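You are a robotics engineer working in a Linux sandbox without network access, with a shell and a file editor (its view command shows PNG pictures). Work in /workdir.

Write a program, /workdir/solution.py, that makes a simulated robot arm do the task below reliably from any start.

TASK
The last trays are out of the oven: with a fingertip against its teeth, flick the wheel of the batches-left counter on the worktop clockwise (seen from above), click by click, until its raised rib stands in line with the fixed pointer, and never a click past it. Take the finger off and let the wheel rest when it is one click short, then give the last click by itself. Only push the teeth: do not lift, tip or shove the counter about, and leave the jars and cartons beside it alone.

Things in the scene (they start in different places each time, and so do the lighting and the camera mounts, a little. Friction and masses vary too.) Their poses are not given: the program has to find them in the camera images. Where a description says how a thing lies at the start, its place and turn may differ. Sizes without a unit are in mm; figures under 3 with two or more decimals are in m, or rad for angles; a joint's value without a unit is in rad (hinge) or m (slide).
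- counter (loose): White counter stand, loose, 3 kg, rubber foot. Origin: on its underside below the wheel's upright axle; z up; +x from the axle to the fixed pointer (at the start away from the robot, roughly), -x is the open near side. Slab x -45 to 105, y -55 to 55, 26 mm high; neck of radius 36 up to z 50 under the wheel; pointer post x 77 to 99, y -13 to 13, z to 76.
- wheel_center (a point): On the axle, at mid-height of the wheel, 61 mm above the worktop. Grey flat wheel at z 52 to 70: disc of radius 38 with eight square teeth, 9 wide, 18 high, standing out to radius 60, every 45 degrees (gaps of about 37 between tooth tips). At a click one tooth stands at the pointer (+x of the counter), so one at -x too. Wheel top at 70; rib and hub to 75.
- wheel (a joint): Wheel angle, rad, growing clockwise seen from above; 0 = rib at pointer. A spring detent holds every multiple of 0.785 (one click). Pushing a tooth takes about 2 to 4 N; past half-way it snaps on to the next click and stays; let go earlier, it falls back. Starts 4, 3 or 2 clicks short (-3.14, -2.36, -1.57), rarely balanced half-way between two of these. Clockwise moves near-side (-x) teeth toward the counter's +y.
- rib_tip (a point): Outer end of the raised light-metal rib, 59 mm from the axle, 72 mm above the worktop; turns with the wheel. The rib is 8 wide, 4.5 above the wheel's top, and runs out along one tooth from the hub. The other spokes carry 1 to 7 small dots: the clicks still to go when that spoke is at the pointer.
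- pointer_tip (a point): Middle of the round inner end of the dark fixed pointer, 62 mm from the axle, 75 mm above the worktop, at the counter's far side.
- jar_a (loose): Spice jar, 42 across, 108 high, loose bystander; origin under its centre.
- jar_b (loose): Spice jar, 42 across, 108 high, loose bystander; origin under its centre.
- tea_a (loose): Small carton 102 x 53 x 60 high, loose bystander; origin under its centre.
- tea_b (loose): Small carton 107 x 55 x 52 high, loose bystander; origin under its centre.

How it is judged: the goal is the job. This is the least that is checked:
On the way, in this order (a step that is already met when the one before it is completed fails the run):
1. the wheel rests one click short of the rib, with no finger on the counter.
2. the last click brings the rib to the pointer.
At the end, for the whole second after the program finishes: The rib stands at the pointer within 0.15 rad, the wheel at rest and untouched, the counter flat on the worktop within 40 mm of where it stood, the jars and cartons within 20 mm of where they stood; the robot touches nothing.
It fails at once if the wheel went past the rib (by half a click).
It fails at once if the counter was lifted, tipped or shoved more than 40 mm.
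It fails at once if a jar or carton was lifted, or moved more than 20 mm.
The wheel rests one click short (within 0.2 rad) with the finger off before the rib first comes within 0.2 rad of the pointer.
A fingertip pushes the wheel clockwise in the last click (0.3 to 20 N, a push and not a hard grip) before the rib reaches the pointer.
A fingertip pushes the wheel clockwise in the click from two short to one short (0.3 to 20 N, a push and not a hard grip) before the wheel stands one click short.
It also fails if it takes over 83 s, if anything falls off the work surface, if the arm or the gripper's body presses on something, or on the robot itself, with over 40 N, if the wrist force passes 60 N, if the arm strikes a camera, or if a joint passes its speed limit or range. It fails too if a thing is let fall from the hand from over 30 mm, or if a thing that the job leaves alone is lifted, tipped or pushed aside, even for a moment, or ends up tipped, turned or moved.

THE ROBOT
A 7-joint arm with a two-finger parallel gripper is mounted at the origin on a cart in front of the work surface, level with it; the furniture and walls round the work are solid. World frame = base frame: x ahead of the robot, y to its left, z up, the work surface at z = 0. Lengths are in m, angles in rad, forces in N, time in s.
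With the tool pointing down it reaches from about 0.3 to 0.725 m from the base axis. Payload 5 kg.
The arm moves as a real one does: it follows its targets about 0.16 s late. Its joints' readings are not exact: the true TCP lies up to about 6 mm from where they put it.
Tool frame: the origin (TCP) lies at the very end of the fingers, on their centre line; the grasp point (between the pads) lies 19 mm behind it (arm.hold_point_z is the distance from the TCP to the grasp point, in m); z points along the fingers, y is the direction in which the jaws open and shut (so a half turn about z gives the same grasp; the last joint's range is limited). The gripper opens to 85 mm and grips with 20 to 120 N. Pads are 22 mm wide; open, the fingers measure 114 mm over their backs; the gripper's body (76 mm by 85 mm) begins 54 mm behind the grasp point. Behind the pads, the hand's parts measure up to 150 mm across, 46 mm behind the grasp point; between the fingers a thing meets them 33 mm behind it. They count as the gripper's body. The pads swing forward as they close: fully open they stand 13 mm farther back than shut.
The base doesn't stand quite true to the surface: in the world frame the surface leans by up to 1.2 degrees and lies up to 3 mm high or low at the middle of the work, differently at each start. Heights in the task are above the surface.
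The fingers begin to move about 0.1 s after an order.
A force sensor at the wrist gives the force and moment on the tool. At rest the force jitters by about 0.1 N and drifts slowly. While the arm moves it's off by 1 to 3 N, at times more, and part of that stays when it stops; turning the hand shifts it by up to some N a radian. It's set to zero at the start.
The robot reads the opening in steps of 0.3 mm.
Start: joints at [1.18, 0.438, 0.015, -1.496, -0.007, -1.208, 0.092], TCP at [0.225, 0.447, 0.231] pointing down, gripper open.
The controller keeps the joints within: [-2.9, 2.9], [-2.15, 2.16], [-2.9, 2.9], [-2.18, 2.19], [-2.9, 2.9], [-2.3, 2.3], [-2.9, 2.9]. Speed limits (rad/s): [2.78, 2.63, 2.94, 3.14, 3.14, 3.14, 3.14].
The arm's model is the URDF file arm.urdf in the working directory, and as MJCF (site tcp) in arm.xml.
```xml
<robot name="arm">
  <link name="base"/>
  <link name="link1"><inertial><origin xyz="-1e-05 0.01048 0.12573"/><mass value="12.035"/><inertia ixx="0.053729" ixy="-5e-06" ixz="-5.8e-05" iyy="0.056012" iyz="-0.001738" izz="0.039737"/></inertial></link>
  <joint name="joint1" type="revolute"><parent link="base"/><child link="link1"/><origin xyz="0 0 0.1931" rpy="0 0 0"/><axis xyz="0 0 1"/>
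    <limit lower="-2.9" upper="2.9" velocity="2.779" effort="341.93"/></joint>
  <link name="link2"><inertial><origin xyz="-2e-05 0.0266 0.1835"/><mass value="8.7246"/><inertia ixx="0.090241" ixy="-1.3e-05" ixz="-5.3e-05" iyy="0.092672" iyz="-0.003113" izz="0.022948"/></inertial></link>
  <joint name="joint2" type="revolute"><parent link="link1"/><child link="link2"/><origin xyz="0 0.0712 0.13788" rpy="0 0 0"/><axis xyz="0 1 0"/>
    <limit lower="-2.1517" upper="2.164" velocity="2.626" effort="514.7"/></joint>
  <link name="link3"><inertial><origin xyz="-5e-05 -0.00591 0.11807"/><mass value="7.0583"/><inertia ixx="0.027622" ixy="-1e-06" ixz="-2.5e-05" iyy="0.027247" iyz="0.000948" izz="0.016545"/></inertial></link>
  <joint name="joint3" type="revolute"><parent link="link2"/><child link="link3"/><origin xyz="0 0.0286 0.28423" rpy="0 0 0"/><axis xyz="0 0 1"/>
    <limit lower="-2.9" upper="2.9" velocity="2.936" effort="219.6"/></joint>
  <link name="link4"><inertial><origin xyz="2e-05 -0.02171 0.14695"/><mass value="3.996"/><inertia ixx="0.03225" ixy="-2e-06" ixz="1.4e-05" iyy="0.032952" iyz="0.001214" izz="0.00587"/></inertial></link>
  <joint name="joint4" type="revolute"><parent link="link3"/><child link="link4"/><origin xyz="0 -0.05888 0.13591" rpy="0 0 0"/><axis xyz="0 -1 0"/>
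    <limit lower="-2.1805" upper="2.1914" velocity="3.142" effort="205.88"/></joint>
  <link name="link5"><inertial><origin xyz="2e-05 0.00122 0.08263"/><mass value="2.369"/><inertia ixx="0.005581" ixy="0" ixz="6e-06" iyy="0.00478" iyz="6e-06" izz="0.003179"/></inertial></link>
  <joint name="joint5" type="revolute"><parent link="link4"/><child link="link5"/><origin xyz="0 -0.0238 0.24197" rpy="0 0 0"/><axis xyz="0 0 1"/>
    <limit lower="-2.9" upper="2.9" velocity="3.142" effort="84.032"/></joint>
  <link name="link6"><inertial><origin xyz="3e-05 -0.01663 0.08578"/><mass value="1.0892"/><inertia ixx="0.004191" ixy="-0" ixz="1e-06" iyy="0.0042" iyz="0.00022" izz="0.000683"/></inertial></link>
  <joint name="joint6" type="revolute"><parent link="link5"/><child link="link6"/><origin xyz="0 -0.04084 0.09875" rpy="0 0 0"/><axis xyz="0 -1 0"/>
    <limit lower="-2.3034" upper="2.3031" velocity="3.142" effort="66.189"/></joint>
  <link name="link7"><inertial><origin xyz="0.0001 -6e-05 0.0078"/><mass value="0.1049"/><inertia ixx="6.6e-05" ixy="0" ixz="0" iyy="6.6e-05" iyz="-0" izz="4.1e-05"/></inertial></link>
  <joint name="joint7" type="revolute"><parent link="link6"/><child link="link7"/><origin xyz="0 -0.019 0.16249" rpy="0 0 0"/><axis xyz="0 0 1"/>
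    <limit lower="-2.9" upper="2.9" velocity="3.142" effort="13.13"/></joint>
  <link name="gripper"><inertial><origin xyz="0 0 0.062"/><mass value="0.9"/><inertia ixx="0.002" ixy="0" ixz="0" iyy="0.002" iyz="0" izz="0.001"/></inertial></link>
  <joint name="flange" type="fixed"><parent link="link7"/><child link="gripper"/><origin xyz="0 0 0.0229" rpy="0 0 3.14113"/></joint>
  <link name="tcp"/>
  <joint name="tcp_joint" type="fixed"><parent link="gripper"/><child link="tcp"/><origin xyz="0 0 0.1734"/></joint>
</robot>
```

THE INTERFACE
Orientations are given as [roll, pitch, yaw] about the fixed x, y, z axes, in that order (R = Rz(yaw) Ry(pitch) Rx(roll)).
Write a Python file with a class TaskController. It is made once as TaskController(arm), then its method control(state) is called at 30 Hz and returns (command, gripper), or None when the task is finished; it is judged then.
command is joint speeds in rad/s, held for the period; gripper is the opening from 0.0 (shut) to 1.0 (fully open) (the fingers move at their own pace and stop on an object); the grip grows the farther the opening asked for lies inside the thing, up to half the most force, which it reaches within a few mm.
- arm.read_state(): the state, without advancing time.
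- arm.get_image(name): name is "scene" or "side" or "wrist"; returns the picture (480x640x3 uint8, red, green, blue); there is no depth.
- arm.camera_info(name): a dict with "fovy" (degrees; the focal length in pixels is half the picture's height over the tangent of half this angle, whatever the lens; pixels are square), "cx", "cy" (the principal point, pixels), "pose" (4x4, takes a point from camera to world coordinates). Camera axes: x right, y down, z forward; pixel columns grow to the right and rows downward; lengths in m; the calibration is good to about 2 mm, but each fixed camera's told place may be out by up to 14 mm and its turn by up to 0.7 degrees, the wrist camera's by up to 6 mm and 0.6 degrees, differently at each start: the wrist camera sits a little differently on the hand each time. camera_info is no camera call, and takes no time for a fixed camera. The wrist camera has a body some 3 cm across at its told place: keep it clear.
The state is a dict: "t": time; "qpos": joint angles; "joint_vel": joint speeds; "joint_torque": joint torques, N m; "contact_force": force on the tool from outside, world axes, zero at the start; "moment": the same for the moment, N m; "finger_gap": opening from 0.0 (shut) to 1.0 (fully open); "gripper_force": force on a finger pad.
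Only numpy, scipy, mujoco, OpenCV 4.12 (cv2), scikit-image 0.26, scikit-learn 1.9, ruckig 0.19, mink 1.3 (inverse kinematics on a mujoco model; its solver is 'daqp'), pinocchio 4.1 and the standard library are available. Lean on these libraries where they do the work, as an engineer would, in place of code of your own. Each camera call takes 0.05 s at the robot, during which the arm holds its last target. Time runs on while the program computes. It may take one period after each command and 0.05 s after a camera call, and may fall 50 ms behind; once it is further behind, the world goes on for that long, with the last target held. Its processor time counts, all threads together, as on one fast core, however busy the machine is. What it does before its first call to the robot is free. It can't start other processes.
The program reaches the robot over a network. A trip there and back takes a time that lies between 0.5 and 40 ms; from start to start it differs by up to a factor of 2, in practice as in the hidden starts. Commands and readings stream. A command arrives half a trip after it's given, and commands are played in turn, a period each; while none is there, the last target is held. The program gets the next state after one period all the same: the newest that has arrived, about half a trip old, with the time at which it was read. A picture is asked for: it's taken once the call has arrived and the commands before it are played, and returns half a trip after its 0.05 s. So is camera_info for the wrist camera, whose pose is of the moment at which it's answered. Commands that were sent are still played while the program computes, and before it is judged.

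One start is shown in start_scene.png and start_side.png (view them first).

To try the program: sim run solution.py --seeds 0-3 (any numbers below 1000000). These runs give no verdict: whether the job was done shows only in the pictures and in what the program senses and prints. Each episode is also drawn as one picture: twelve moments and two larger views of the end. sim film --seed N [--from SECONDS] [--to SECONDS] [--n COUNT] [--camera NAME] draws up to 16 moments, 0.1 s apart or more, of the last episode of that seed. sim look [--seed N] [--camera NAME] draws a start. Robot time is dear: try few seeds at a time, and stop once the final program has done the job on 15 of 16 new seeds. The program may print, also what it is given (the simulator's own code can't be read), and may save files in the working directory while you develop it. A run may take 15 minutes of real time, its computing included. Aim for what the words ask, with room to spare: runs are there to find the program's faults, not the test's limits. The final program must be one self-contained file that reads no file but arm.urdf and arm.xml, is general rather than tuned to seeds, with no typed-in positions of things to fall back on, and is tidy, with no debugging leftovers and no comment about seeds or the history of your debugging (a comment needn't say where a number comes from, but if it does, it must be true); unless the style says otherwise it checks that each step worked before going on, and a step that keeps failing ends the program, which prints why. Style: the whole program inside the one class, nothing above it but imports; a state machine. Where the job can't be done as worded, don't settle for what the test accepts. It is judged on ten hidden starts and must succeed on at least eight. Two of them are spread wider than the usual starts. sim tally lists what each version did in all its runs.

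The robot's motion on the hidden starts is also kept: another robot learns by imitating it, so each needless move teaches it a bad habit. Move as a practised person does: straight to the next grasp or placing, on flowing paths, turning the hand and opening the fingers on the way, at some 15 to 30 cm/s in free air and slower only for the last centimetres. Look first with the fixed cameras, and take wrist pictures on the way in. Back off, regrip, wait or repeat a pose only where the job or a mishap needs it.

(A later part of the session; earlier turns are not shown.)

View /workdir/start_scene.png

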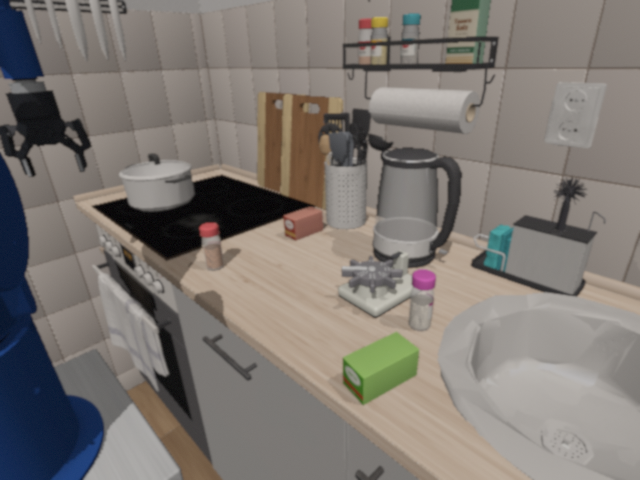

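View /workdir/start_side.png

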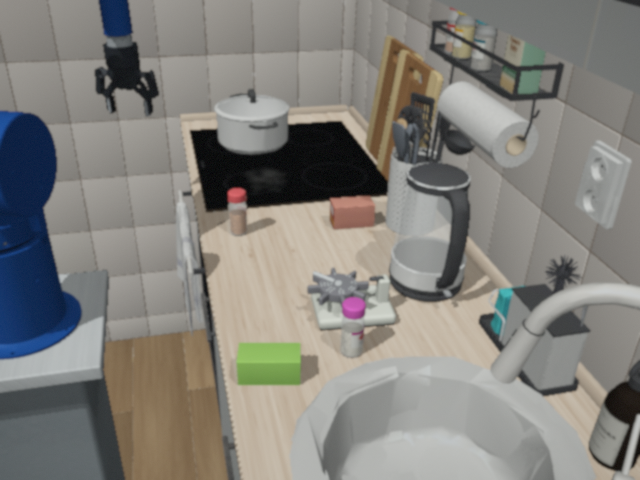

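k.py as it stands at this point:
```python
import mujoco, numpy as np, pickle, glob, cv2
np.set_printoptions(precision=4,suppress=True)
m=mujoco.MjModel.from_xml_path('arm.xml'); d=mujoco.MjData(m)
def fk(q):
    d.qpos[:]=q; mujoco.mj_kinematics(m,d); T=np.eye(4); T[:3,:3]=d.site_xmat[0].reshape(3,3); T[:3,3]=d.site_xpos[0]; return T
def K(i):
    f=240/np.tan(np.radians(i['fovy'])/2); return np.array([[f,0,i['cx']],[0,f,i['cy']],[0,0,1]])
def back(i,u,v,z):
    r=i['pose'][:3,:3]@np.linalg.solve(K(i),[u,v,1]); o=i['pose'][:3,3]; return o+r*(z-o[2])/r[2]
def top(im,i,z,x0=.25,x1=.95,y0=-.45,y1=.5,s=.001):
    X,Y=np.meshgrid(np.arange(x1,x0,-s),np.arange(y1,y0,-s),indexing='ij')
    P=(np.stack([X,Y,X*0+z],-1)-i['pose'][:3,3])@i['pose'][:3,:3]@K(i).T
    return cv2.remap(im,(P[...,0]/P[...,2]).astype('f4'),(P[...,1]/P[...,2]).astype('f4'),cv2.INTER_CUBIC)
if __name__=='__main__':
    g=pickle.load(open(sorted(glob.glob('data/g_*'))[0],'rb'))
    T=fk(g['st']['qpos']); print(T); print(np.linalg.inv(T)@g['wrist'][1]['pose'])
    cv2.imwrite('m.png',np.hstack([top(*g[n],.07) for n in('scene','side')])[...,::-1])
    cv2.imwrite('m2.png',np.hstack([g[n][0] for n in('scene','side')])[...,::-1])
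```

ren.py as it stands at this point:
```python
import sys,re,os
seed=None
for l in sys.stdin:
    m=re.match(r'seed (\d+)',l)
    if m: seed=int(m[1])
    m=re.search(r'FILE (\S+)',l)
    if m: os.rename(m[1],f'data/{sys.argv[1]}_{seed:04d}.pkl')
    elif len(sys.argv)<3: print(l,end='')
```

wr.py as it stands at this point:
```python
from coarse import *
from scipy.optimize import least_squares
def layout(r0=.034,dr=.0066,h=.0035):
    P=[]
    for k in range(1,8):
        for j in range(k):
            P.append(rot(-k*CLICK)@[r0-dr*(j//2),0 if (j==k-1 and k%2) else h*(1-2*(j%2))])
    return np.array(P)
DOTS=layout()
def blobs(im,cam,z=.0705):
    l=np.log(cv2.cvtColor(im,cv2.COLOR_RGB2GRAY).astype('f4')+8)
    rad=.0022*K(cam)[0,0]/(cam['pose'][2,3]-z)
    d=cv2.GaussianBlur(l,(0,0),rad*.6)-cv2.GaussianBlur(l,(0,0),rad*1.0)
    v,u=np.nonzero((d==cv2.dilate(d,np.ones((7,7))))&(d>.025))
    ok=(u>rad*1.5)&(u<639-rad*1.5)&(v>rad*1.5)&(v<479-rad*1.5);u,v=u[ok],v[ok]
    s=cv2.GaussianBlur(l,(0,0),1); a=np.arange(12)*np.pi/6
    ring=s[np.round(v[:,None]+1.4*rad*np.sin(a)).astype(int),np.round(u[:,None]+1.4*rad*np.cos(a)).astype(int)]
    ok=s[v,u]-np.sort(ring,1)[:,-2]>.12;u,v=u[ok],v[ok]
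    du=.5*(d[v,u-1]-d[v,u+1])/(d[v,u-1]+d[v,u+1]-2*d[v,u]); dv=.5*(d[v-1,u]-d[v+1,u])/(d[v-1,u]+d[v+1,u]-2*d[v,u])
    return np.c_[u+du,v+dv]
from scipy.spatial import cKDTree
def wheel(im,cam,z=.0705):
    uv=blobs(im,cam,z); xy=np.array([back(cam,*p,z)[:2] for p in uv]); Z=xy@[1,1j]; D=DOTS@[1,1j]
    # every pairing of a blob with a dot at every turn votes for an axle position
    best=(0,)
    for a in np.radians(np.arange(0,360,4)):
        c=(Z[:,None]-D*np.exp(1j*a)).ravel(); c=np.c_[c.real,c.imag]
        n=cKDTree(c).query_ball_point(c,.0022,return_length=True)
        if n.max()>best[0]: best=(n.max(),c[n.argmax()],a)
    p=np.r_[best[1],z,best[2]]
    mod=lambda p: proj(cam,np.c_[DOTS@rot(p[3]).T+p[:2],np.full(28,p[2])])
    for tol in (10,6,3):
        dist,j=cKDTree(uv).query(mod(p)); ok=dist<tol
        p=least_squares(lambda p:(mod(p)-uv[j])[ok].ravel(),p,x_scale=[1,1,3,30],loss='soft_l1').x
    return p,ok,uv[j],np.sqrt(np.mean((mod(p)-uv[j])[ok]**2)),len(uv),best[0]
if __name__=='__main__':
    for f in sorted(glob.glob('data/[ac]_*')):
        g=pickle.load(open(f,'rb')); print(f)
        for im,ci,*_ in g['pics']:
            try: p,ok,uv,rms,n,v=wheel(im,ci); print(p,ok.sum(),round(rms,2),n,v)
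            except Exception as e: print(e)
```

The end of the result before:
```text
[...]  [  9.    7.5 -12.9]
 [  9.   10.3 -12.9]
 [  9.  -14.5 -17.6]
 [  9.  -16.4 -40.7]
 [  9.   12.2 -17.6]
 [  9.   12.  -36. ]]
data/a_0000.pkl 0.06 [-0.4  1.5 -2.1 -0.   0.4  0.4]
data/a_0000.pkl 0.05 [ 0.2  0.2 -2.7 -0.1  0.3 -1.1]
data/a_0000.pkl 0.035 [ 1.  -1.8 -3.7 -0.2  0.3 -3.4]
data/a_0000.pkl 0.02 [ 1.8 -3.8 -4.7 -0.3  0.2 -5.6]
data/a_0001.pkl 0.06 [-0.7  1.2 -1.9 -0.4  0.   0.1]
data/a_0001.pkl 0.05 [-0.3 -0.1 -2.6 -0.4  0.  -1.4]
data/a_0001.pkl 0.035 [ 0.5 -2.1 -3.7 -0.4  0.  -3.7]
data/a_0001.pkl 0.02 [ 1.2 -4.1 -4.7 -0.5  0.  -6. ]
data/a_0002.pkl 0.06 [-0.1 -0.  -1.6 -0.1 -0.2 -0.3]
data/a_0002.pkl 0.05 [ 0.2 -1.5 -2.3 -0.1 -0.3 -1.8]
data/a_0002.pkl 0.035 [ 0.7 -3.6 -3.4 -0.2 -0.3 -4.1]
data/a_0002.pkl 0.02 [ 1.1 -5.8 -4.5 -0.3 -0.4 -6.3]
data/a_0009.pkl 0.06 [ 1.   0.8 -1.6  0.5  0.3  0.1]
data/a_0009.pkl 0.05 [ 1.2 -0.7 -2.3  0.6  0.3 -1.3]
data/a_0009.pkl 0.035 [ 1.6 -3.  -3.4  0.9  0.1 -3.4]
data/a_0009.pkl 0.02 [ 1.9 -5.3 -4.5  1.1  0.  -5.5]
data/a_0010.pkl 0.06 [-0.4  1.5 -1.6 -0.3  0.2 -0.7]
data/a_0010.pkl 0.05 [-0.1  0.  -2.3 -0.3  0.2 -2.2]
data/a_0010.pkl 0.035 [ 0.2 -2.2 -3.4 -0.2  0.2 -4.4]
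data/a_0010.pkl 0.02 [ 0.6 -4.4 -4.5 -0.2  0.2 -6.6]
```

```bash
cd /workdir; cat > solution.py <<'E'
import cv2
import mink
import mujoco
import numpy as np
import ruckig
from scipy import ndimage, optimize, spatial


class TaskController:
    """Flicks the counter's wheel clockwise, a click at a time, until the rib is at the pointer.

    The fixed cameras find the counter roughly. The wrist camera then reads the wheel's pose from
    its dots, the pointer's direction from the stand, and its own mounting from the fingertips.
    One flick is a loop of the shut fingertips: down into a gap on the near side, one tooth pitch
    round the axle, up, and back over the teeth, where a picture shows whether the click held.

    The hand points down with the jaws in line with the axle, so that the side of a pad meets the
    tooth. Its pose is (x, y, z, bearing): the fingertips are at height z, ORBIT away from (x, y),
    and see that point in the direction `bearing`. With (x, y) on the axle, a falling bearing
    carries them clockwise round the wheel. Lengths are in m, angles in rad, anticlockwise.
    """

    DT = 1 / 30
    CLICK = np.pi / 4
    WHEEL_TOP = 0.0705        # of the dots, above the worktop
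    ORBIT = 0.059             # from the axle to the middle of the fingertips
    TRAVEL_HEIGHT = 0.085     # fingertips above the wheel's top: clears the jars
    BLIND_HEIGHT = 0.040      # as low as is safe before the wrist camera has seen the wheel
    HOVER_HEIGHT = 0.017
    CLEAR_HEIGHT = 0.009      # clears the rib
    PUSH_HEIGHT = -0.016
    LEAVE_HEIGHT = 0.060
    OPENING = 0.01            # shut, without squeezing
    PICTURE_AGE = 0.06        # a picture is this much older than the state read after it
    REST_TIME = 0.5
    DIP_FORCE = 8.0
    PUSH_FORCE = 14.0
    MAX_MISHAPS = 4           # in a row, without a click gained
    TIME_LIMIT = 70.0

    # Speed, acceleration and jerk limits: (sideways, vertical, bearing).
    FAST = ((0.28, 0.15, 1.8), (0.7, 0.6, 4.0), (4.0, 4.0, 25.0))
    NEAR = ((0.08, 0.12, 1.9), (0.5, 0.7, 10.0), (6.0, 9.0, 100.0))
    TOUCH = ((0.05, 0.08, 1.2), (0.5, 0.6, 7.0), (6.0, 8.0, 70.0))

    # Edges of the shut fingers in the tool frame, in mm; in the picture the dark side of each is
    # on the right going from its first point to its second. First the pads, then their holders.
    FINGER_EDGES = (((11, -1.9, -30), (11, -1.9, -6.5)), ((11, 1.9, -6.5), (11, 1.9, -30)),
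                    ((11, -6.5, -5.8), (11, 6.5, -5.8)),
                    ((6.5, -12, -7.4), (6.5, -8.5, -7.4)), ((6.5, 9, -7.4), (6.5, 12, -7.4)),
                    ((6.5, -15.2, -26), (6.5, -13.9, -13)), ((6.5, 13.9, -13), (6.5, 13.9, -26)))

    def __init__(self, arm):
        cv2.setNumThreads(0)
        self.arm = arm
        model = mujoco.MjModel.from_xml_path("arm.xml")
        self.commanded = mink.Configuration(model)
        self.measured = mink.Configuration(model)
        self.hand_task = mink.FrameTask("tcp", "site", position_cost=1.0, orientation_cost=0.2)
        self.elbow_task = mink.PostureTask(model, cost=[0, 0, 0.01, 0, 0, 0, 0])
        self.elbow_task.set_target(np.zeros(7))
        self.joint_limits = [
            mink.ConfigurationLimit(model, min_distance_from_limits=0.03),
            mink.VelocityLimit(model, {f"joint{k}": 2.2 for k in range(1, 8)})]
        self.planner = ruckig.Ruckig(4, self.DT)
        self.motion = ruckig.InputParameter(4)
        self.motion_out = ruckig.OutputParameter(4)

        # Spoke k, k clicks clockwise from the rib, carries k dots in pairs from the rim inwards.
        self.dots = np.array([
            self.turn([0.033 - 0.00655 * (j // 2), 0.00344 * (-1) ** j * (j != k - 1 or j % 2)],
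                      -k * self.CLICK)
            for k in range(1, 8) for j in range(k)])

        self.phase = self.locate
        self.state = None
        self.wrist = None         # the wrist camera's lens
        self.told_mount = None    # its pose in the tool frame, as told
        self.finger_votes = 0     # evidence for how far it sits from there
        self.mount_shift = None
        self.axle = None          # x, y
        self.top = self.WHEEL_TOP
        self.pointer = None       # direction from the axle to the pointer
        self.pointer_seen = False
        self.rib = None           # direction from the axle to the rib
        self.clicks_before = None
        self.rested = False
        self.rest_until = None
        self.free_force = None
        self.mishaps = 0

    def control(self, state):
        self.state = state
        if state["t"] > self.TIME_LIMIT:
            self.phase = self.give_up("out of time")
        else:
            self.phase = self.phase()
        if self.phase is None:
            return None
        return self.advance(), self.OPENING

    # ---------------------------------------------------------------- states
    # Each runs once per period and returns the state for the next period, or None at the end.

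    def locate(self):
        """Find the counter with the fixed cameras and set off towards it."""
        views = [(self.arm.get_image(name), self.camera(name)) for name in ("scene", "side")]
        if self.wrist is None:
            self.start_motion()
        found = self.find_counter(views)
        if found is None:
            return self.mishap("the fixed cameras do not show the counter", self.locate)
        self.axle, self.pointer = found
        self.move(self.TRAVEL_HEIGHT, self.pointer + self.CLICK / 2, self.FAST, together=True)
        return self.travel

    def travel(self):
        """Cross above the jars, and curve downwards near the wheel."""
        if np.linalg.norm(self.to_go()[:2]) > 0.06:
            return self.travel
        self.move(self.BLIND_HEIGHT, self.motion.target_position[3], self.FAST, together=True)
        return self.sight

    def sight(self):
        """Take a wrist picture on the way in and steer by it to above the first gap."""
        if np.linalg.norm(self.to_go()[:2]) > 0.008:
            return self.sight
        if self.read_wheel():
            self.move(self.HOVER_HEIGHT, self.stroke()[0], self.NEAR, together=True)
        return self.inspect

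    def inspect(self):
        """Above the gap, count the clicks still to go and decide what comes next."""
        if not self.arrived():
            return self.inspect
        if not self.read_wheel():
            self.move(self.BLIND_HEIGHT, self.motion.target_position[3], self.NEAR)
            return self.mishap("the wrist camera cannot read the wheel", self.inspect)
        clicks = self.clicks_to_go()
        before, self.clicks_before = self.clicks_before, None
        if clicks <= 0:
            return self.withdraw()
        if before is not None and clicks < before:
            self.mishaps = 0
        elif before is not None and self.mishap("the wheel did not click", self.inspect) is None:
            return None
        offset = self.axle - self.motion.current_position[:2]
        twist = self.stroke()[0] - self.motion.current_position[3]
        if np.linalg.norm(offset) > 0.005 or abs(twist) > 0.08:
            self.move(self.HOVER_HEIGHT, self.stroke()[0], self.NEAR, together=True)
            return self.mishap("the fingertips are not above the gap", self.inspect)
        if clicks == 1 and not self.rested:
            self.rest_until = self.state["t"] + self.REST_TIME
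            return self.rest
        return self.start_flick()

    def rest(self):
        """One click short: keep the finger off and see that the wheel stands still."""
        if self.state["t"] < self.rest_until:
            return self.rest
        rib = self.rib
        if not self.read_wheel() or abs(self.wrap(self.rib - rib)) > 0.06 \
                or abs(self.angle_to_go() - self.CLICK) > 0.15:
            return self.mishap("the wheel is not at rest one click short", self.inspect)
        self.rested = True
        return self.start_flick()

    def dip(self):
        """Lower the fingertips into the gap."""
        if self.extra_force()[2] > self.DIP_FORCE:
            return self.back_off("the fingertips landed on the wheel")
        if self.to_go()[2] < -0.004:
            return self.dip
        self.move(self.PUSH_HEIGHT, self.stroke()[1], self.TOUCH)
        return self.push

    def push(self):
        """Carry the tooth over the detent; the finger in the gap keeps the wheel from running on."""
        if np.linalg.norm(self.extra_force()) > self.PUSH_FORCE:
            return self.back_off("the wheel resists too much")
        if self.to_go()[3] < -0.02:
            return self.push
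        if self.clicks_before == 1:
            return self.withdraw()
        self.move(self.HOVER_HEIGHT, self.motion.target_position[3], self.NEAR)
        return self.lift

    def lift(self):
        """Rise out of the gap and, once clear of the teeth, swing back to the first gap."""
        if self.motion.current_position[2] < self.top + self.CLEAR_HEIGHT:
            return self.lift
        self.move(self.HOVER_HEIGHT, self.stroke()[1] + self.CLICK, self.NEAR)
        return self.inspect

    def confirm(self):
        """With the hand clear, see that the rib stands at the pointer."""
        if not self.arrived():
            return self.confirm
        if not self.read_wheel():
            return self.mishap("the wrist camera cannot read the wheel", self.confirm)
        angle = self.angle_to_go()
        if abs(angle) < 0.15:
            print(f"Done: the rib stands at the pointer ({angle:+.3f} rad).")
            return None
        if angle < 0:
            return self.give_up("the rib is past the pointer")
        self.clicks_before = None
        self.move(self.HOVER_HEIGHT, self.stroke()[0], self.NEAR, together=True)
        return self.mishap("the last click did not hold", self.inspect)

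    # ---------------------------------------------------------------- transitions

    def start_flick(self):
        self.clicks_before = self.clicks_to_go()
        self.free_force = np.array(self.state["contact_force"])
        self.move(self.PUSH_HEIGHT, self.stroke()[0], self.TOUCH)
        return self.dip

    def withdraw(self):
        self.move(self.LEAVE_HEIGHT, self.motion.target_position[3], self.NEAR)
        return self.confirm

    def back_off(self, reason):
        """Stop at once and rise from where the hand really is."""
        self.clicks_before = None
        self.motion.current_velocity = self.motion.current_acceleration = [0.0] * 4
        self.move(self.HOVER_HEIGHT, self.hand_pose(self.state["qpos"])[3], self.NEAR)
        return self.mishap(reason, self.lift)

    def mishap(self, reason, retry):
        self.mishaps += 1
        if self.mishaps > self.MAX_MISHAPS:
            return self.give_up(reason)
        print(f"Trying again: {reason}.")
        return retry

    @staticmethod
    def give_up(reason):
        print(f"Giving up: {reason}.")
        return None

    # ---------------------------------------------------------------- the wheel's count

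    def angle_to_go(self):
        """The clockwise turn that brings the rib to the pointer; negative if it is just past."""
        return self.wrap(self.rib - self.pointer - 2 * self.CLICK) + 2 * self.CLICK

    def clicks_to_go(self):
        """A wheel balanced half-way counts as not yet having made that click."""
        return int(np.ceil(self.angle_to_go() / self.CLICK - 0.25))

    def stroke(self):
        """Bearings of the middle of the gap behind the near tooth, before and after its click."""
        ahead = self.angle_to_go() - self.clicks_to_go() * self.CLICK
        entry = self.pointer + ahead + self.CLICK / 2
        at_click = abs(ahead) < self.CLICK / 4
        return entry, (entry - self.CLICK if at_click else self.pointer - self.CLICK / 2)

    # ---------------------------------------------------------------- motion

    def start_motion(self):
        self.wrist = self.camera("wrist")
        joints = self.state["qpos"]
        self.told_mount = np.linalg.inv(self.tool_frame(joints)) @ self.wrist["pose"]
        self.commanded.update(joints)
        self.motion.current_position = self.motion.target_position = self.hand_pose(joints)
        self.set_limits(self.FAST)

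    def tool_frame(self, joints):
        self.measured.update(joints)
        return self.measured.get_transform_frame_to_world("tcp", "site").as_matrix()

    def hand_pose(self, joints):
        tool = self.tool_frame(joints)
        x, y, z = tool[:3, 3] - self.ORBIT * tool[:3, 1]
        return [x, y, z, np.arctan2(tool[1, 0], tool[0, 0]) + np.pi / 2]

    def set_limits(self, limits):
        self.motion.max_velocity, self.motion.max_acceleration, self.motion.max_jerk = (
            [side, side, up, turn] for side, up, turn in limits)

    def move(self, height, bearing, limits, together=False):
        """Head for a place on the orbit round the axle, blending with the motion under way."""
        self.motion.target_position = [*self.axle, self.top + height, bearing]
        self.set_limits(limits)
        self.motion.synchronization = (
            ruckig.Synchronization.Phase if together else ruckig.Synchronization.No)

    def to_go(self):
        return np.subtract(self.motion.target_position, self.motion.current_position)

    def arrived(self):
        return np.all(np.abs(self.to_go()) < (2e-4, 2e-4, 2e-4, 2e-3))

    def extra_force(self):
        return self.state["contact_force"] - self.free_force

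    def advance(self):
        """Joint speeds for the next period of the motion."""
        self.planner.update(self.motion, self.motion_out)
        self.motion_out.pass_to_input(self.motion)
        x, y, z, bearing = self.motion.current_position
        c, s = np.cos(bearing), np.sin(bearing)
        self.hand_task.set_target(mink.SE3.from_matrix(np.array([
            [s, -c, 0, x - self.ORBIT * c], [-c, -s, 0, y - self.ORBIT * s],
            [0, 0, -1, z], [0, 0, 0, 1]])))
        speeds = mink.solve_ik(self.commanded, [self.hand_task, self.elbow_task], self.DT, "daqp",
                               damping=1e-6, limits=self.joint_limits)
        self.commanded.integrate_inplace(speeds, self.DT)
        return speeds

    # ---------------------------------------------------------------- fixed cameras

    def find_counter(self, views):
        """The axle's place and the pointer's direction, roughly, or None."""
        step, margin = 0.005, 15
        grid = np.stack(np.meshgrid(np.arange(0.28, 0.82, step), np.arange(-0.42, 0.42, step),
                                    indexing="ij"), axis=-1)
        radius = step * np.hypot(*np.mgrid[-margin:margin + 1, -margin:margin + 1])
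        disc = np.clip((radius - 0.04) / 0.02, 0, 1).astype(np.float32)
        contrasts, discs = [], 0
        for image, camera in views:
            camera = dict(camera, focal=camera["focal"] / 2, centre=camera["centre"] / 2)
            pixels = self.project(camera, grid, self.WHEEL_TOP)
            channels = self.worktop_contrast(cv2.pyrDown(image), pixels)
            contrasts.append((channels, camera))
            for channel in channels:
                discs += cv2.matchTemplate(self.sample(channel, pixels), disc, cv2.TM_CCOEFF_NORMED)

        # Try the dark grey discs that both cameras see, the best first, against the whole counter.
        discs = cv2.GaussianBlur(discs, (0, 0), 2)
        peaks = np.argwhere(discs == ndimage.maximum_filter(discs, 13))
        best = (0.0, None, None)
        for peak in peaks[np.argsort(-discs[tuple(peaks.T)])[:5]]:
            place = grid[tuple(peak + margin)]
            fits = [self.match_counter(contrasts, place, a) for a in np.radians(range(-60, 61, 20))]
            best = max([best] + fits, key=lambda fit: fit[0])
            if best[0] > 0.5:
                break
        if best[0] < 0.38:
            return None
        fits = [self.match_counter(contrasts, best[1], best[2] + a)
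                for a in np.radians(range(-15, 16, 5))]
        return max(fits, key=lambda fit: fit[0])[1:]

    def worktop_contrast(self, image, work_pixels):
        """Brightness and warmth relative to the wood; zero on colourful and on black things."""
        red, green, blue = cv2.split(np.log(image.astype(np.float32) + 12))
        light, warmth = (red + green + blue) / 3, red - blue
        seen = self.sample(light, work_pixels)
        wood = seen >= np.median(seen)
        light -= np.median(seen[wood])
        warmth -= np.median(self.sample(warmth, work_pixels)[wood])
        colour = np.abs(green - (red + blue) / 2)
        plain = 1 - np.clip(np.maximum.reduce(
            [(colour - 0.07) / 0.05, (warmth - 0.1) / 0.1, (-1.3 - light) / 0.3]), 0, 1)
        return plain * np.clip(light, -0.8, 0.1), plain * np.clip(warmth, -0.3, 0)

    def match_counter(self, contrasts, place, pointer):
        """Slide a drawing of the counter over each view: (correlation, best place, pointer)."""
        size, slide = 56, 7
        score, places = 0.0, []
        for channels, camera in contrasts:
            middle = np.round(self.project(camera, place + (0.025, 0), 0.035))
            drawing = self.draw_counter(camera, place, pointer, middle - size // 2, size)
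            area = cv2.dilate(np.uint8(drawing[..., 1] < 0.5), np.ones((5, 5), np.uint8)) > 0
            match = 0
            for k, channel in enumerate(channels):
                patch = cv2.getRectSubPix(channel, (size + 2 * slide,) * 2, tuple(middle - 0.5))
                seen = np.lib.stride_tricks.sliding_window_view(patch, (2 * slide + 1,) * 2)[area]
                seen = seen - seen.mean(axis=0)
                drawn = drawing[area, k] - drawing[area, k].mean()
                match += np.tensordot(drawn, seen, 1) / (
                    np.linalg.norm(drawn) * np.linalg.norm(seen, axis=0) + 1e-6)
            _, peak, _, shift = cv2.minMaxLoc(match)
            score += peak / (len(contrasts) * len(channels))
            pixel = self.project(camera, place, 0.05) + shift - slide
            places.append(self.unproject(camera, pixel, 0.05))
        return score, np.mean(places, axis=0), pointer

    def draw_counter(self, camera, place, pointer, corner, size):
        """The counter's expected brightness and warmth, as a stack of prisms."""
        def box(x0, x1, half):
            return np.array([[x0, -half], [x1, -half], [x1, half], [x0, half]])

        spokes = self.CLICK * np.arange(8)
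        neck = 0.036 * np.c_[np.cos(spokes), np.sin(spokes)]
        wheel = np.vstack([self.turn(box(0.038, 0.06, 0.0045), a) for a in spokes])
        drawing = np.full((size, size, 2), (0, 1), np.float32)
        for outline, bottom, top, side_light, top_light in (
                (box(-0.045, 0.105, 0.055), 0.0, 0.026, -0.25, 0.05),
                (neck, 0.026, 0.05, -0.4, -0.4),
                (wheel, 0.052, 0.07, -0.7, -0.45),
                (box(0.077, 0.099, 0.013), 0.026, 0.072, -0.2, 0.05),
                (box(0.062, 0.092, 0.005), 0.072, 0.078, -0.7, -0.7)):
            outline = self.turn(outline, pointer) + place
            for z in np.linspace(bottom, top, 4):
                pixels = np.int32(np.round(16 * (self.project(camera, outline, z) - corner)))
                cv2.fillPoly(drawing, [pixels], (top_light if z == top else side_light, 0), shift=4)
        return drawing

    # ---------------------------------------------------------------- wrist camera

    def read_wheel(self):
        """Take a wrist picture and update the wheel's pose from it; False if it cannot be read."""
        before = self.state
        image = self.arm.get_image("wrist")
        after = self.arm.read_state()
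        share = max(0.0, 1 - self.PICTURE_AGE / max(after["t"] - before["t"], 1e-3))
        joints = before["qpos"] + share * (after["qpos"] - before["qpos"])
        light = np.log(cv2.cvtColor(image, cv2.COLOR_RGB2GRAY).astype(np.float32) + 8)
        if self.free_force is None:
            self.find_fingers(light)
        if self.mount_shift is None:
            return False
        mount = self.told_mount.copy()
        mount[:3, 3] += self.mount_shift
        camera = dict(self.wrist, pose=self.tool_frame(joints) @ mount)
        wheel = self.fit_wheel(light, camera)
        if wheel is None:
            return False
        self.axle, self.top, self.rib = wheel[:2], wheel[2], wheel[3]
        if not self.pointer_seen:
            pointer = self.fit_stand(image, camera)
            if pointer is None:
                return False
            self.pointer, self.pointer_seen = pointer, True
        return True

    def find_fingers(self, light):
        """Find the shift of the camera on the hand that lays the fingers' edges on the picture's."""
        smooth = cv2.GaussianBlur(light, (0, 0), 1.2)
        slopes = cv2.merge([cv2.Sobel(smooth, -1, 1, 0), cv2.Sobel(smooth, -1, 0, 1)]) / 8
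        camera = dict(self.wrist, pose=self.told_mount)
        sideways, along = np.arange(-0.009, 0.0091, 0.0004), np.arange(-0.0075, 0.0076, 0.0015)
        shifts = np.stack(np.meshgrid(sideways, sideways, along), axis=-1).reshape(-1, 1, 3)
        votes = 0
        for edge in 1e-3 * np.array(self.FINGER_EDGES):
            du, dv = np.diff(self.project(camera, edge[:, :2], edge[:, 2]), axis=0)[0]
            darkening = np.clip(slopes @ np.float32([-dv, du] / -np.hypot(du, dv)), -0.2, 0.2)
            points = np.linspace(*edge, 5) - shifts
            pixels = self.project(camera, points[..., :2], points[..., 2])
            votes += self.sample(darkening, pixels).mean(axis=1) / len(self.FINGER_EDGES)
        if votes.max() > 0.06:
            self.finger_votes += votes
            self.mount_shift = shifts[np.argmax(self.finger_votes), 0]

    def find_dots(self, light, camera):
        """Pixels of the small round spots that are brighter than what lies around them."""
        radius = 0.0022 * camera["focal"] / (camera["pose"][2, 3] - self.top)
        spots = cv2.GaussianBlur(light, (0, 0), 0.6 * radius) - cv2.GaussianBlur(light, (0, 0), radius)
        peaks = (spots == cv2.dilate(spots, np.ones((7, 7), np.uint8))) & (spots > 0.025)
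        border = int(1.5 * radius) + 1
        v, u = np.add(np.nonzero(peaks[border:-border, border:-border]), border)
        smooth = cv2.GaussianBlur(light, (0, 0), 1)
        around = np.linspace(0, 2 * np.pi, 12, endpoint=False)
        ring = smooth[np.int32(np.round(v[:, None] + 1.4 * radius * np.sin(around))),
                      np.int32(np.round(u[:, None] + 1.4 * radius * np.cos(around)))]
        return np.c_[u, v][smooth[v, u] - np.sort(ring, axis=1)[:, -2] > 0.12].astype(float)

    def fit_wheel(self, light, camera):
        """The wheel's (x, y, top, rib direction) from its dots, or None if they do not fit."""
        pixels = self.find_dots(light, camera)
        if len(pixels) < 14:
            return None

        # Each pairing of a spot with a dot votes for a place of the axle, at each turn and height.
        cell, cells = 0.002, 60
        angles = np.radians(np.arange(0, 360, 4))
        turned = np.array([self.turn(self.dots, a) for a in angles])
        corner = self.axle - cell * cells / 2
        most, pose = 0, None
        for top in self.top + np.array([0, -0.01, 0.01]):
            places = self.unproject(camera, pixels, top)[:, None, None] - turned
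            i, j = np.int32(np.floor((places - corner) / cell)).transpose(3, 0, 1, 2)
            index = (np.arange(len(angles))[:, None] * cells + i) * cells + j
            inside = (np.minimum(i, j) >= 0) & (np.maximum(i, j) < cells)
            votes = np.bincount(index[inside], minlength=len(angles) * cells ** 2)
            votes = votes.reshape(-1, cells, cells)
            votes = votes[:, 1:, 1:] + votes[:, :-1, 1:] + votes[:, 1:, :-1] + votes[:, :-1, :-1]
            if votes.max() > most:
                k, i, j = np.unravel_index(votes.argmax(), votes.shape)
                most, pose = votes.max(), np.r_[corner + cell * np.array([i + 1, j + 1]), top, angles[k]]
        if pose is None:
            return None

        def drawn(pose, points=self.dots):
            return self.project(camera, self.turn(points, pose[3]) + pose[:2], pose[2])

        def rib_contrast(pose):
            along = np.linspace(0.013, 0.028, 12)
            middle, *sides = (self.sample(light, drawn(pose, np.c_[along, 0 * along + y])[None])
                              for y in (0, -0.007, 0.007))
            return np.median(middle - np.maximum(*sides))

        spots = spatial.cKDTree(pixels)
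        for reach in (8, 4, 3):
            distance, nearest = spots.query(drawn(pose))
            near = distance < reach
            if near.sum() < 10:
                return None
            pose = optimize.least_squares(lambda p: (drawn(p) - pixels[nearest])[near].ravel(), pose,
                                          method="lm", x_scale=(1, 1, 3, 30)).x

        # The dots partly repeat from spoke to spoke: they and the rib must agree on the turn.
        turns = [pose + (0, 0, 0, k * self.CLICK) for k in range(8)]
        counts = [np.sum(spots.query(drawn(p))[0] < 3) for p in turns]
        best = int(np.argmax(counts))
        if counts[best] < 14 or best != np.argmax([rib_contrast(p) for p in turns]):
            return None
        return turns[best]

    def fit_stand(self, image, camera):
        """The pointer's direction, from the outline of the white slab on the wood, or None."""
        red, _, blue = cv2.split(np.log(cv2.GaussianBlur(image, (0, 0), 1).astype(np.float32) + 8))
        x, y = np.linspace(-0.035, 0.095, 40), np.linspace(-0.045, 0.045, 25)
        outline = np.vstack([np.c_[x, 0 * x + 0.055], np.c_[x, 0 * x - 0.055],
                             np.c_[0 * y + 0.105, y], np.c_[0 * y - 0.045, y]])
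        outward = np.repeat([(0, 1), (0, -1), (1, 0), (-1, 0)], [40, 40, 25, 25], axis=0)
        angles = self.pointer + np.radians(np.arange(-40, 40.1, 0.5))
        slab_top = self.top - self.WHEEL_TOP + 0.022
        inner, outer = (
            self.sample(red - blue, self.project(camera, self.axle + np.array(
                [self.turn(outline + side * outward, a) for a in angles]), slab_top))
            for side in (-0.003, 0.003))
        score = np.clip(outer - inner, -0.15, 0.15).mean(axis=1) / 0.15
        score = ndimage.gaussian_filter1d(score, 3)
        return angles[np.argmax(score)] if score.max() > 0.25 else None

    # ---------------------------------------------------------------- geometry

    def camera(self, name):
        info = self.arm.camera_info(name)
        return {"pose": np.array(info["pose"]), "centre": np.array([info["cx"], info["cy"]]),
                "focal": 240 / np.tan(np.radians(info["fovy"]) / 2)}

    @staticmethod
    def project(camera, xy, z):
        points = np.concatenate([xy, np.broadcast_to(z, xy.shape[:-1])[..., None]], axis=-1)
        rays = (points - camera["pose"][:3, 3]) @ camera["pose"][:3, :3]
        return camera["centre"] + camera["focal"] * rays[..., :2] / rays[..., 2:]

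    @staticmethod
    def unproject(camera, pixels, z):
        rays = np.insert((pixels - camera["centre"]) / camera["focal"], 2, 1, axis=-1)
        rays, eye = rays @ camera["pose"][:3, :3].T, camera["pose"][:3, 3]
        return eye[:2] + rays[..., :2] * (z - eye[2]) / rays[..., 2:]

    @staticmethod
    def sample(channel, pixels):
        return cv2.remap(channel, pixels.astype(np.float32), None, cv2.INTER_LINEAR,
                         borderMode=cv2.BORDER_REPLICATE)

    @staticmethod
    def turn(xy, angle):
        c, s = np.cos(angle), np.sin(angle)
        return np.asarray(xy) @ np.array([[c, s], [-s, c]])

    @staticmethod
    def wrap(angle):
        return (angle + np.pi) % (2 * np.pi) - np.pi
E
cat > off.py <<'E'
from k import *
import time,sys
from solution import TaskController as TC
class Arm:
    def get_image(s,n): return s.im
    def read_state(s): return s.s1
    def camera_info(s,n): return s.ci
a=Arm()
def cam(t,ci): a.ci=ci; return t.camera('x')
for f in sorted(glob.glob('data/g_*')):
    g=pickle.load(open(f,'rb')); t=TC(a); t0=time.process_time(); r=t.find_counter([(g[n][0],cam(t,g[n][1])) for n in('scene','side')]); print(f,r[0],round(np.degrees(r[1])),round(time.process_time()-t0,2))
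for f in sorted(glob.glob('data/[ac]_*')):
    g=pickle.load(open(f,'rb')); print(f)
    for im,ci,s0,s1,s2 in g['pics'][:3]:
        t=TC(a); t.axle,t.pointer=g['b'][2],g['b'][1]; t.wrist=cam(t,g['pics'][2][1]); t.told_mount=np.linalg.inv(fk(g['pics'][2][4]['qpos']))@t.wrist['pose']
        a.im,a.s1,t.state=im,s1,s0; t0=time.process_time(); ok=t.read_wheel()
        print(ok,'%.3fs'%(time.process_time()-t0),'shift',t.mount_shift*1e3,'%.3f'%t.finger_votes.max(),t.axle,'%.4f'%t.top,'ptr %.1f togo %.3f'%(np.degrees(t.pointer),t.angle_to_go()/t.CLICK) if ok else '')
E
OMP_NUM_THREADS=1 python off.py
```

```text
data/g_0000.pkl [0.496  0.0307] -20 0.16
data/g_0001.pkl [0.5828 0.0368] 10 0.13
data/g_0002.pkl [0.5476 0.043 ] -35 0.12
data/g_0003.pkl [0.5249 0.0276] -10 0.13
data/g_0004.pkl [0.6034 0.1317] -20 0.13
data/g_0005.pkl [0.5267 0.1575] 15 0.12
data/g_0006.pkl [0.5722 0.0305] -10 0.11
data/g_0007.pkl [0.568  0.1799] 10 0.12
data/g_0008.pkl [0.5381 0.0585] 20 0.12
data/g_0009.pkl [ 0.4988 -0.0467] 25 0.13
data/g_0010.pkl [0.5647 0.0209] -25 0.12
data/g_0011.pkl [0.5232 0.0682] -40 0.15
data/g_0012.pkl [0.5761 0.1758] -5 0.13
data/g_0013.pkl [0.5076 0.0281] -5 0.13
data/g_0014.pkl [0.5093 0.0916] 5 0.11
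data/g_0015.pkl [0.5299 0.1102] -40 0.13
data/g_0016.pkl [0.4745 0.0473] 5 0.13
data/g_0017.pkl [ 0.5727 -0.1064] -20 0.16
data/g_0018.pkl [0.5355 0.0726] -15 0.13
data/g_0019.pkl [0.5469 0.198 ] -15 0.11
data/a_0000.pkl
True 0.177s shift [ 2.2 -1.  -0. ] 0.175 [0.4889 0.0324] 0.0727 ptr -15.0 togo 1.945
True 0.164s shift [ 2.2 -1.  -0. ] 0.175 [0.4896 0.0309] 0.0739 ptr -15.0 togo 1.945
True 0.168s shift [ 2.2 -1.  -0. ] 0.176 [0.4898 0.0305] 0.0728 ptr -14.0 togo 1.924
data/a_0001.pkl
True 0.161s shift [ 2.2  4.6 -3. ] 0.185 [0.5763 0.0565] 0.0736 ptr 5.5 togo 3.398
True 0.162s shift [ 1.8  4.6 -1.5] 0.185 [0.5767 0.0548] 0.0724 ptr 5.5 togo 3.395
True 0.165s shift [ 1.8  4.6 -1.5] 0.187 [0.577  0.0546] 0.0717 ptr 6.0 togo 3.385
data/a_0002.pkl
True 0.163s shift [ 3.4  0.2 -1.5] 0.197 [0.5439 0.0382] 0.0697 ptr -32.0 togo 2.958
True 0.161s shift [ 4.2 -0.2 -3. ] 0.197 [0.5451 0.0377] 0.0714 ptr -32.5 togo 2.968
True 0.164s shift [ 3.4  0.2 -1.5] 0.197 [0.5443 0.0375] 0.0691 ptr -31.0 togo 2.938
data/a_0009.pkl
True 0.222s shift [-2.2 -1.   3. ] 0.174 [ 0.5009 -0.0472] 0.0703 ptr 19.0 togo 2.367
True 0.173s shift [-2.2 -1.   3. ] 0.174 [ 0.5007 -0.0481] 0.0708 ptr 19.0 togo 2.365
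True 0.176s shift [-1.  -1.4 -0. ] 0.179 [ 0.5013 -0.0474] 0.0732 ptr 19.5 togo 2.354
data/a_0010.pkl
True 0.193s shift [ 3.8  4.2 -7.5] 0.195 [0.5551 0.0012] 0.0754 ptr -20.0 togo 2.950
True 0.207s shift [ 3.8  4.2 -7.5] 0.196 [ 0.5554 -0.0005] 0.0754 ptr -20.5 togo 2.956
True 0.203s shift [ 3.8  4.2 -7.5] 0.186 [ 0.5558 -0.0009] 0.0750 ptr -20.0 togo 2.944
data/a_0011.pkl
True 0.244s shift [ 3.  -0.6 -1.5] 0.192 [0.5304 0.0725] 0.0650 ptr -38.5 togo 3.981
True 0.203s shift [ 3.  -0.6 -1.5] 0.194 [0.5305 0.0728] 0.0638 ptr -38.0 togo 3.969
True 0.220s shift [ 3.  -0.6 -1.5] 0.195 [0.5309 0.0731] 0.0651 ptr -38.0 togo 3.968
data/c_0002.pkl
False 0.175s shift [ 4.2 -0.2 -3. ] 0.197 [0.5483 0.0465] 0.0705 
True 0.180s shift [ 2.6  0.2 -0. ] 0.191 [0.5439 0.037 ] 0.0674 ptr -32.5 togo 2.970
True 0.200s shift [ 4.2 -0.2 -3. ] 0.197 [0.5449 0.0373] 0.0701 ptr -34.0 togo 3.000
data/c_0003.pkl
True 0.216s shift [-1.4  0.6  1.5] 0.189 [0.5265 0.0473] 0.0664 ptr -9.5 togo 3.993
True 0.196s shift [-1.4  0.6  1.5] 0.194 [0.5264 0.0469] 0.0662 ptr -8.5 togo 3.974
True 0.257s shift [-1.4  0.6  1.5] 0.172 [0.527  0.0474] 0.0664 ptr -10.0 togo 4.008
```

```bash
cd /workdir; python - <<'E'
s=open('solution.py').read()
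a=s.index("    def find_fingers"); b=s.index("    def find_dots")
s=s[:a]+'''    def find_fingers(self, light):
        """Find the shift of the camera on the hand that lays the fingers' edges on the picture's."""
        camera = dict(self.wrist, pose=self.told_mount)
        edges = 1e-3 * np.array(self.FINGER_EDGES)
        along = np.diff(self.project(camera, edges[..., :2], edges[..., 2]), axis=1)[:, 0]
        across = along[:, ::-1] * (-1, 1) / np.linalg.norm(along, axis=1, keepdims=True)
        points = np.linspace(edges[:, 0], edges[:, 1], 5).reshape(-1, 3)
        across = np.tile(across, (5, 1))

        def best_shift(middle, reach, steps, blur):
            axes = [np.linspace(m - r, m + r, n) for m, r, n in zip(middle, reach, steps)]
            shifts = np.stack(np.meshgrid(*axes), axis=-1).reshape(-1, 1, 3)
            pixels = self.project(camera, (points - shifts)[..., :2], (points - shifts)[..., 2])
            smooth = cv2.GaussianBlur(light, (0, 0), blur)
            drop = self.sample(smooth, pixels - blur * across) - self.sample(smooth, pixels + blur * across)
            scores = np.clip(drop, -0.8, 0.8).mean(axis=1)
            return scores.max(), shifts[scores.argmax(), 0]

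        _, shift = best_shift((0, 0, 0), (0.012, 0.010, 0), (35, 29, 1), 2.0)
        # Along the line of sight the fingers keep their place in the picture and change in size.
        sight = self.told_mount[:3, 3] - points.mean(axis=0)
        score, shift = max((best_shift(shift + depth * sight / sight[2], (0.0006, 0.0006, 0), (7, 7, 1), 1.0)
                            for depth in np.linspace(-0.008, 0.008, 11)), key=lambda fit: fit[0])
        if score > self.mount_score:
            self.mount_score, self.mount_shift = score, shift

'''+s[b:]
s=s.replace('''        self.finger_votes = 0     # evidence for how far it sits from there
        self.mount_shift = None
''','''        self.mount_shift = None   # how far it really sits from there
        self.mount_score = 0.25   # the fit that a new estimate of that has to beat
''')
open('solution.py','w').write(s)
E
cat > mk.py <<'E'
import sys
s=open('solution.py').read().replace('class TaskController:','class Base:')
s+='''
import pickle,time
DRY=%s
class Tap:
    def __init__(s,arm): s.a=arm; s.im=None
    def get_image(s,n): s.im=s.a.get_image(n); s.fixed=getattr(s,'fixed',{}); s.fixed[n]=s.im; return s.im
    def read_state(s): s.s1=s.a.read_state(); return s.s1
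    def camera_info(s,n): s.ci=getattr(s,'ci',{}); s.ci[n]=s.a.camera_info(n); return s.ci[n]
class TaskController(Base):
    def __init__(s,arm): super().__init__(Tap(arm)); s.log=[]; s.pics=[]
    def read_wheel(s):
        prior=(s.axle,s.top,s.pointer); t0=time.process_time()
        ok=super().read_wheel()
        s.pics.append(dict(im=s.arm.im,s0=s.state,s1=s.arm.s1,prior=prior,ok=ok,phase=s.phase.__name__))
        print('%%.2f %%s'%%(s.state['t'],s.phase.__name__),ok,np.round(s.axle*1e3,1),'%%.1f'%%(s.top*1e3),'ptr %%.1f togo %%.3f'%%(np.degrees(s.pointer),s.angle_to_go()/s.CLICK) if ok else '',np.round(s.mount_shift*1e3,1) if s.free_force is None and s.mount_shift is not None else '')
        return ok
    def start_flick(s): return None if DRY else super().start_flick()
    def control(s,st):
        r=super().control(st)
        s.log.append(dict(st=st,phase=s.phase and s.phase.__name__,cmd=list(s.motion.current_position),pose=s.hand_pose(st['qpos']),axle=s.axle,top=s.top,ptr=s.pointer,rib=s.rib,v=r and r[0]))
        if r is None:
            f=f'data/t_{time.time():.4f}.pkl'; pickle.dump(dict(log=s.log,pics=s.pics,wrist=s.wrist,mount=s.told_mount,fixed=s.arm.fixed,ci=s.arm.ci),open(f,'wb')); print('FILE',f)
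        return r
'''%sys.argv[1]
open('dev.py','w').write(s)
E
python mk.py True; sim run dev.py --seeds 0-2 | python ren.py d;  sim run dev.py --seeds 9-11 | python ren.py d; python -c "
from k import *
G=[pickle.load(open(f,'rb')) for f in sorted(glob.glob('data/d_*'))]
im=[g['pics'][i]['im'] for g in G for i in (0,-1)]
cv2.imwrite('m.png',cv2.resize(np.vstack([np.hstack(im[i:i+4]) for i in (0,4,8)])[...,::-1],None,fx=.75,fy=.75,interpolation=cv2.INTER_AREA))"
```

View /workdir/m.png

```text
seed 0: ran (4.23 s, 0.12 s of it while the program computed)
  peaks (forces smoothed over 0.04 s; joint_speed as a share of its limit): {'wrist_N': 1.28, 'joint_speed': 0.33}
  printed:
    2.15 sight True [490.   32.3] 73.1 ptr -18.0 togo 2.010 [ 1.6 -0.8  1.6]
    2.87 inspect True [490.3  30.9] 73.8 ptr -18.0 togo 2.004 [ 1.6 -0.8  1.6]
seed 1: ran (4.03 s)
  peaks (forces smoothed over 0.04 s; joint_speed as a share of its limit): {'wrist_N': 1.46, 'joint_speed': 0.58}
  printed:
    2.05 sight True [575.9  56.9] 72.0 ptr 2.0 togo 3.479 [ 1.9  4.7 -1.6]
    2.67 inspect True [577.8  53.7] 72.6 ptr 2.0 togo 3.480 [ 1.9  4.7 -1.6]
seed 2: ran (4.13 s)
  peaks (forces smoothed over 0.04 s; joint_speed as a share of its limit): {'wrist_N': 1.18, 'joint_speed': 0.4}
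  printed:
    2.25 sight True [544.  39.] 69.8 ptr -35.0 togo 3.026 [ 3.4  0.1 -1.6]
    2.77 inspect True [544.8  38.4] 69.8 ptr -35.0 togo 3.018 [ 3.4  0.1 -1.6]
seed 0 drawn, picture: /workdir/pics/film_33_0.png
seed 1 drawn, picture: /workdir/pics/film_33_1.png
seed 2 drawn, picture: /workdir/pics/film_33_2.png
3 run
seed 9: ran (4.53 s, 0.12 s of it while the program computed)
  peaks (forces smoothed over 0.04 s; joint_speed as a share of its limit): {'wrist_N': 1.33, 'joint_speed': 0.6}
  printed:
    2.45 sight True [501.4 -47.5] 72.7 ptr 14.5 togo 2.460 [-0.9 -1.6  0. ]
    3.17 inspect True [500.9 -47.2] 72.5 ptr 14.5 togo 2.463 [-0.9 -1.4  0. ]
seed 10: ran (4.18 s, 0.06 s of it while the program computed)
  peaks (forces smoothed over 0.04 s; joint_speed as a share of its limit): {'wrist_N': 1.32, 'joint_speed': 0.36}
  printed:
    2.18 sight True [ 5.547e+02 -5.000e-01] 76.0 ptr -22.5 togo 3.004 [ 4.   4.1 -8. ]
    2.81 inspect True [555.5  -2.5] 76.0 ptr -22.5 togo 2.991 [ 4.   4.1 -8. ]
seed 11: ran (4.18 s)
  peaks (forces smoothed over 0.04 s; joint_speed as a share of its limit): {'wrist_N': 1.11, 'joint_speed': 0.41}
  printed:
    2.32 sight True [531.3  73.7] 67.6 ptr -40.5 togo 4.024 [ 4.4 -0.9 -4.8]
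    2.81 inspect True [531.9  73.3] 66.6 ptr -40.5 togo 4.024 [ 4.4 -0.9 -4.8]
seed 9 drawn, picture: /workdir/pics/film_36_9.png
seed 10 drawn, picture: /workdir/pics/film_36_10.png
seed 11 drawn, picture: /workdir/pics/film_36_11.png
3 run
```

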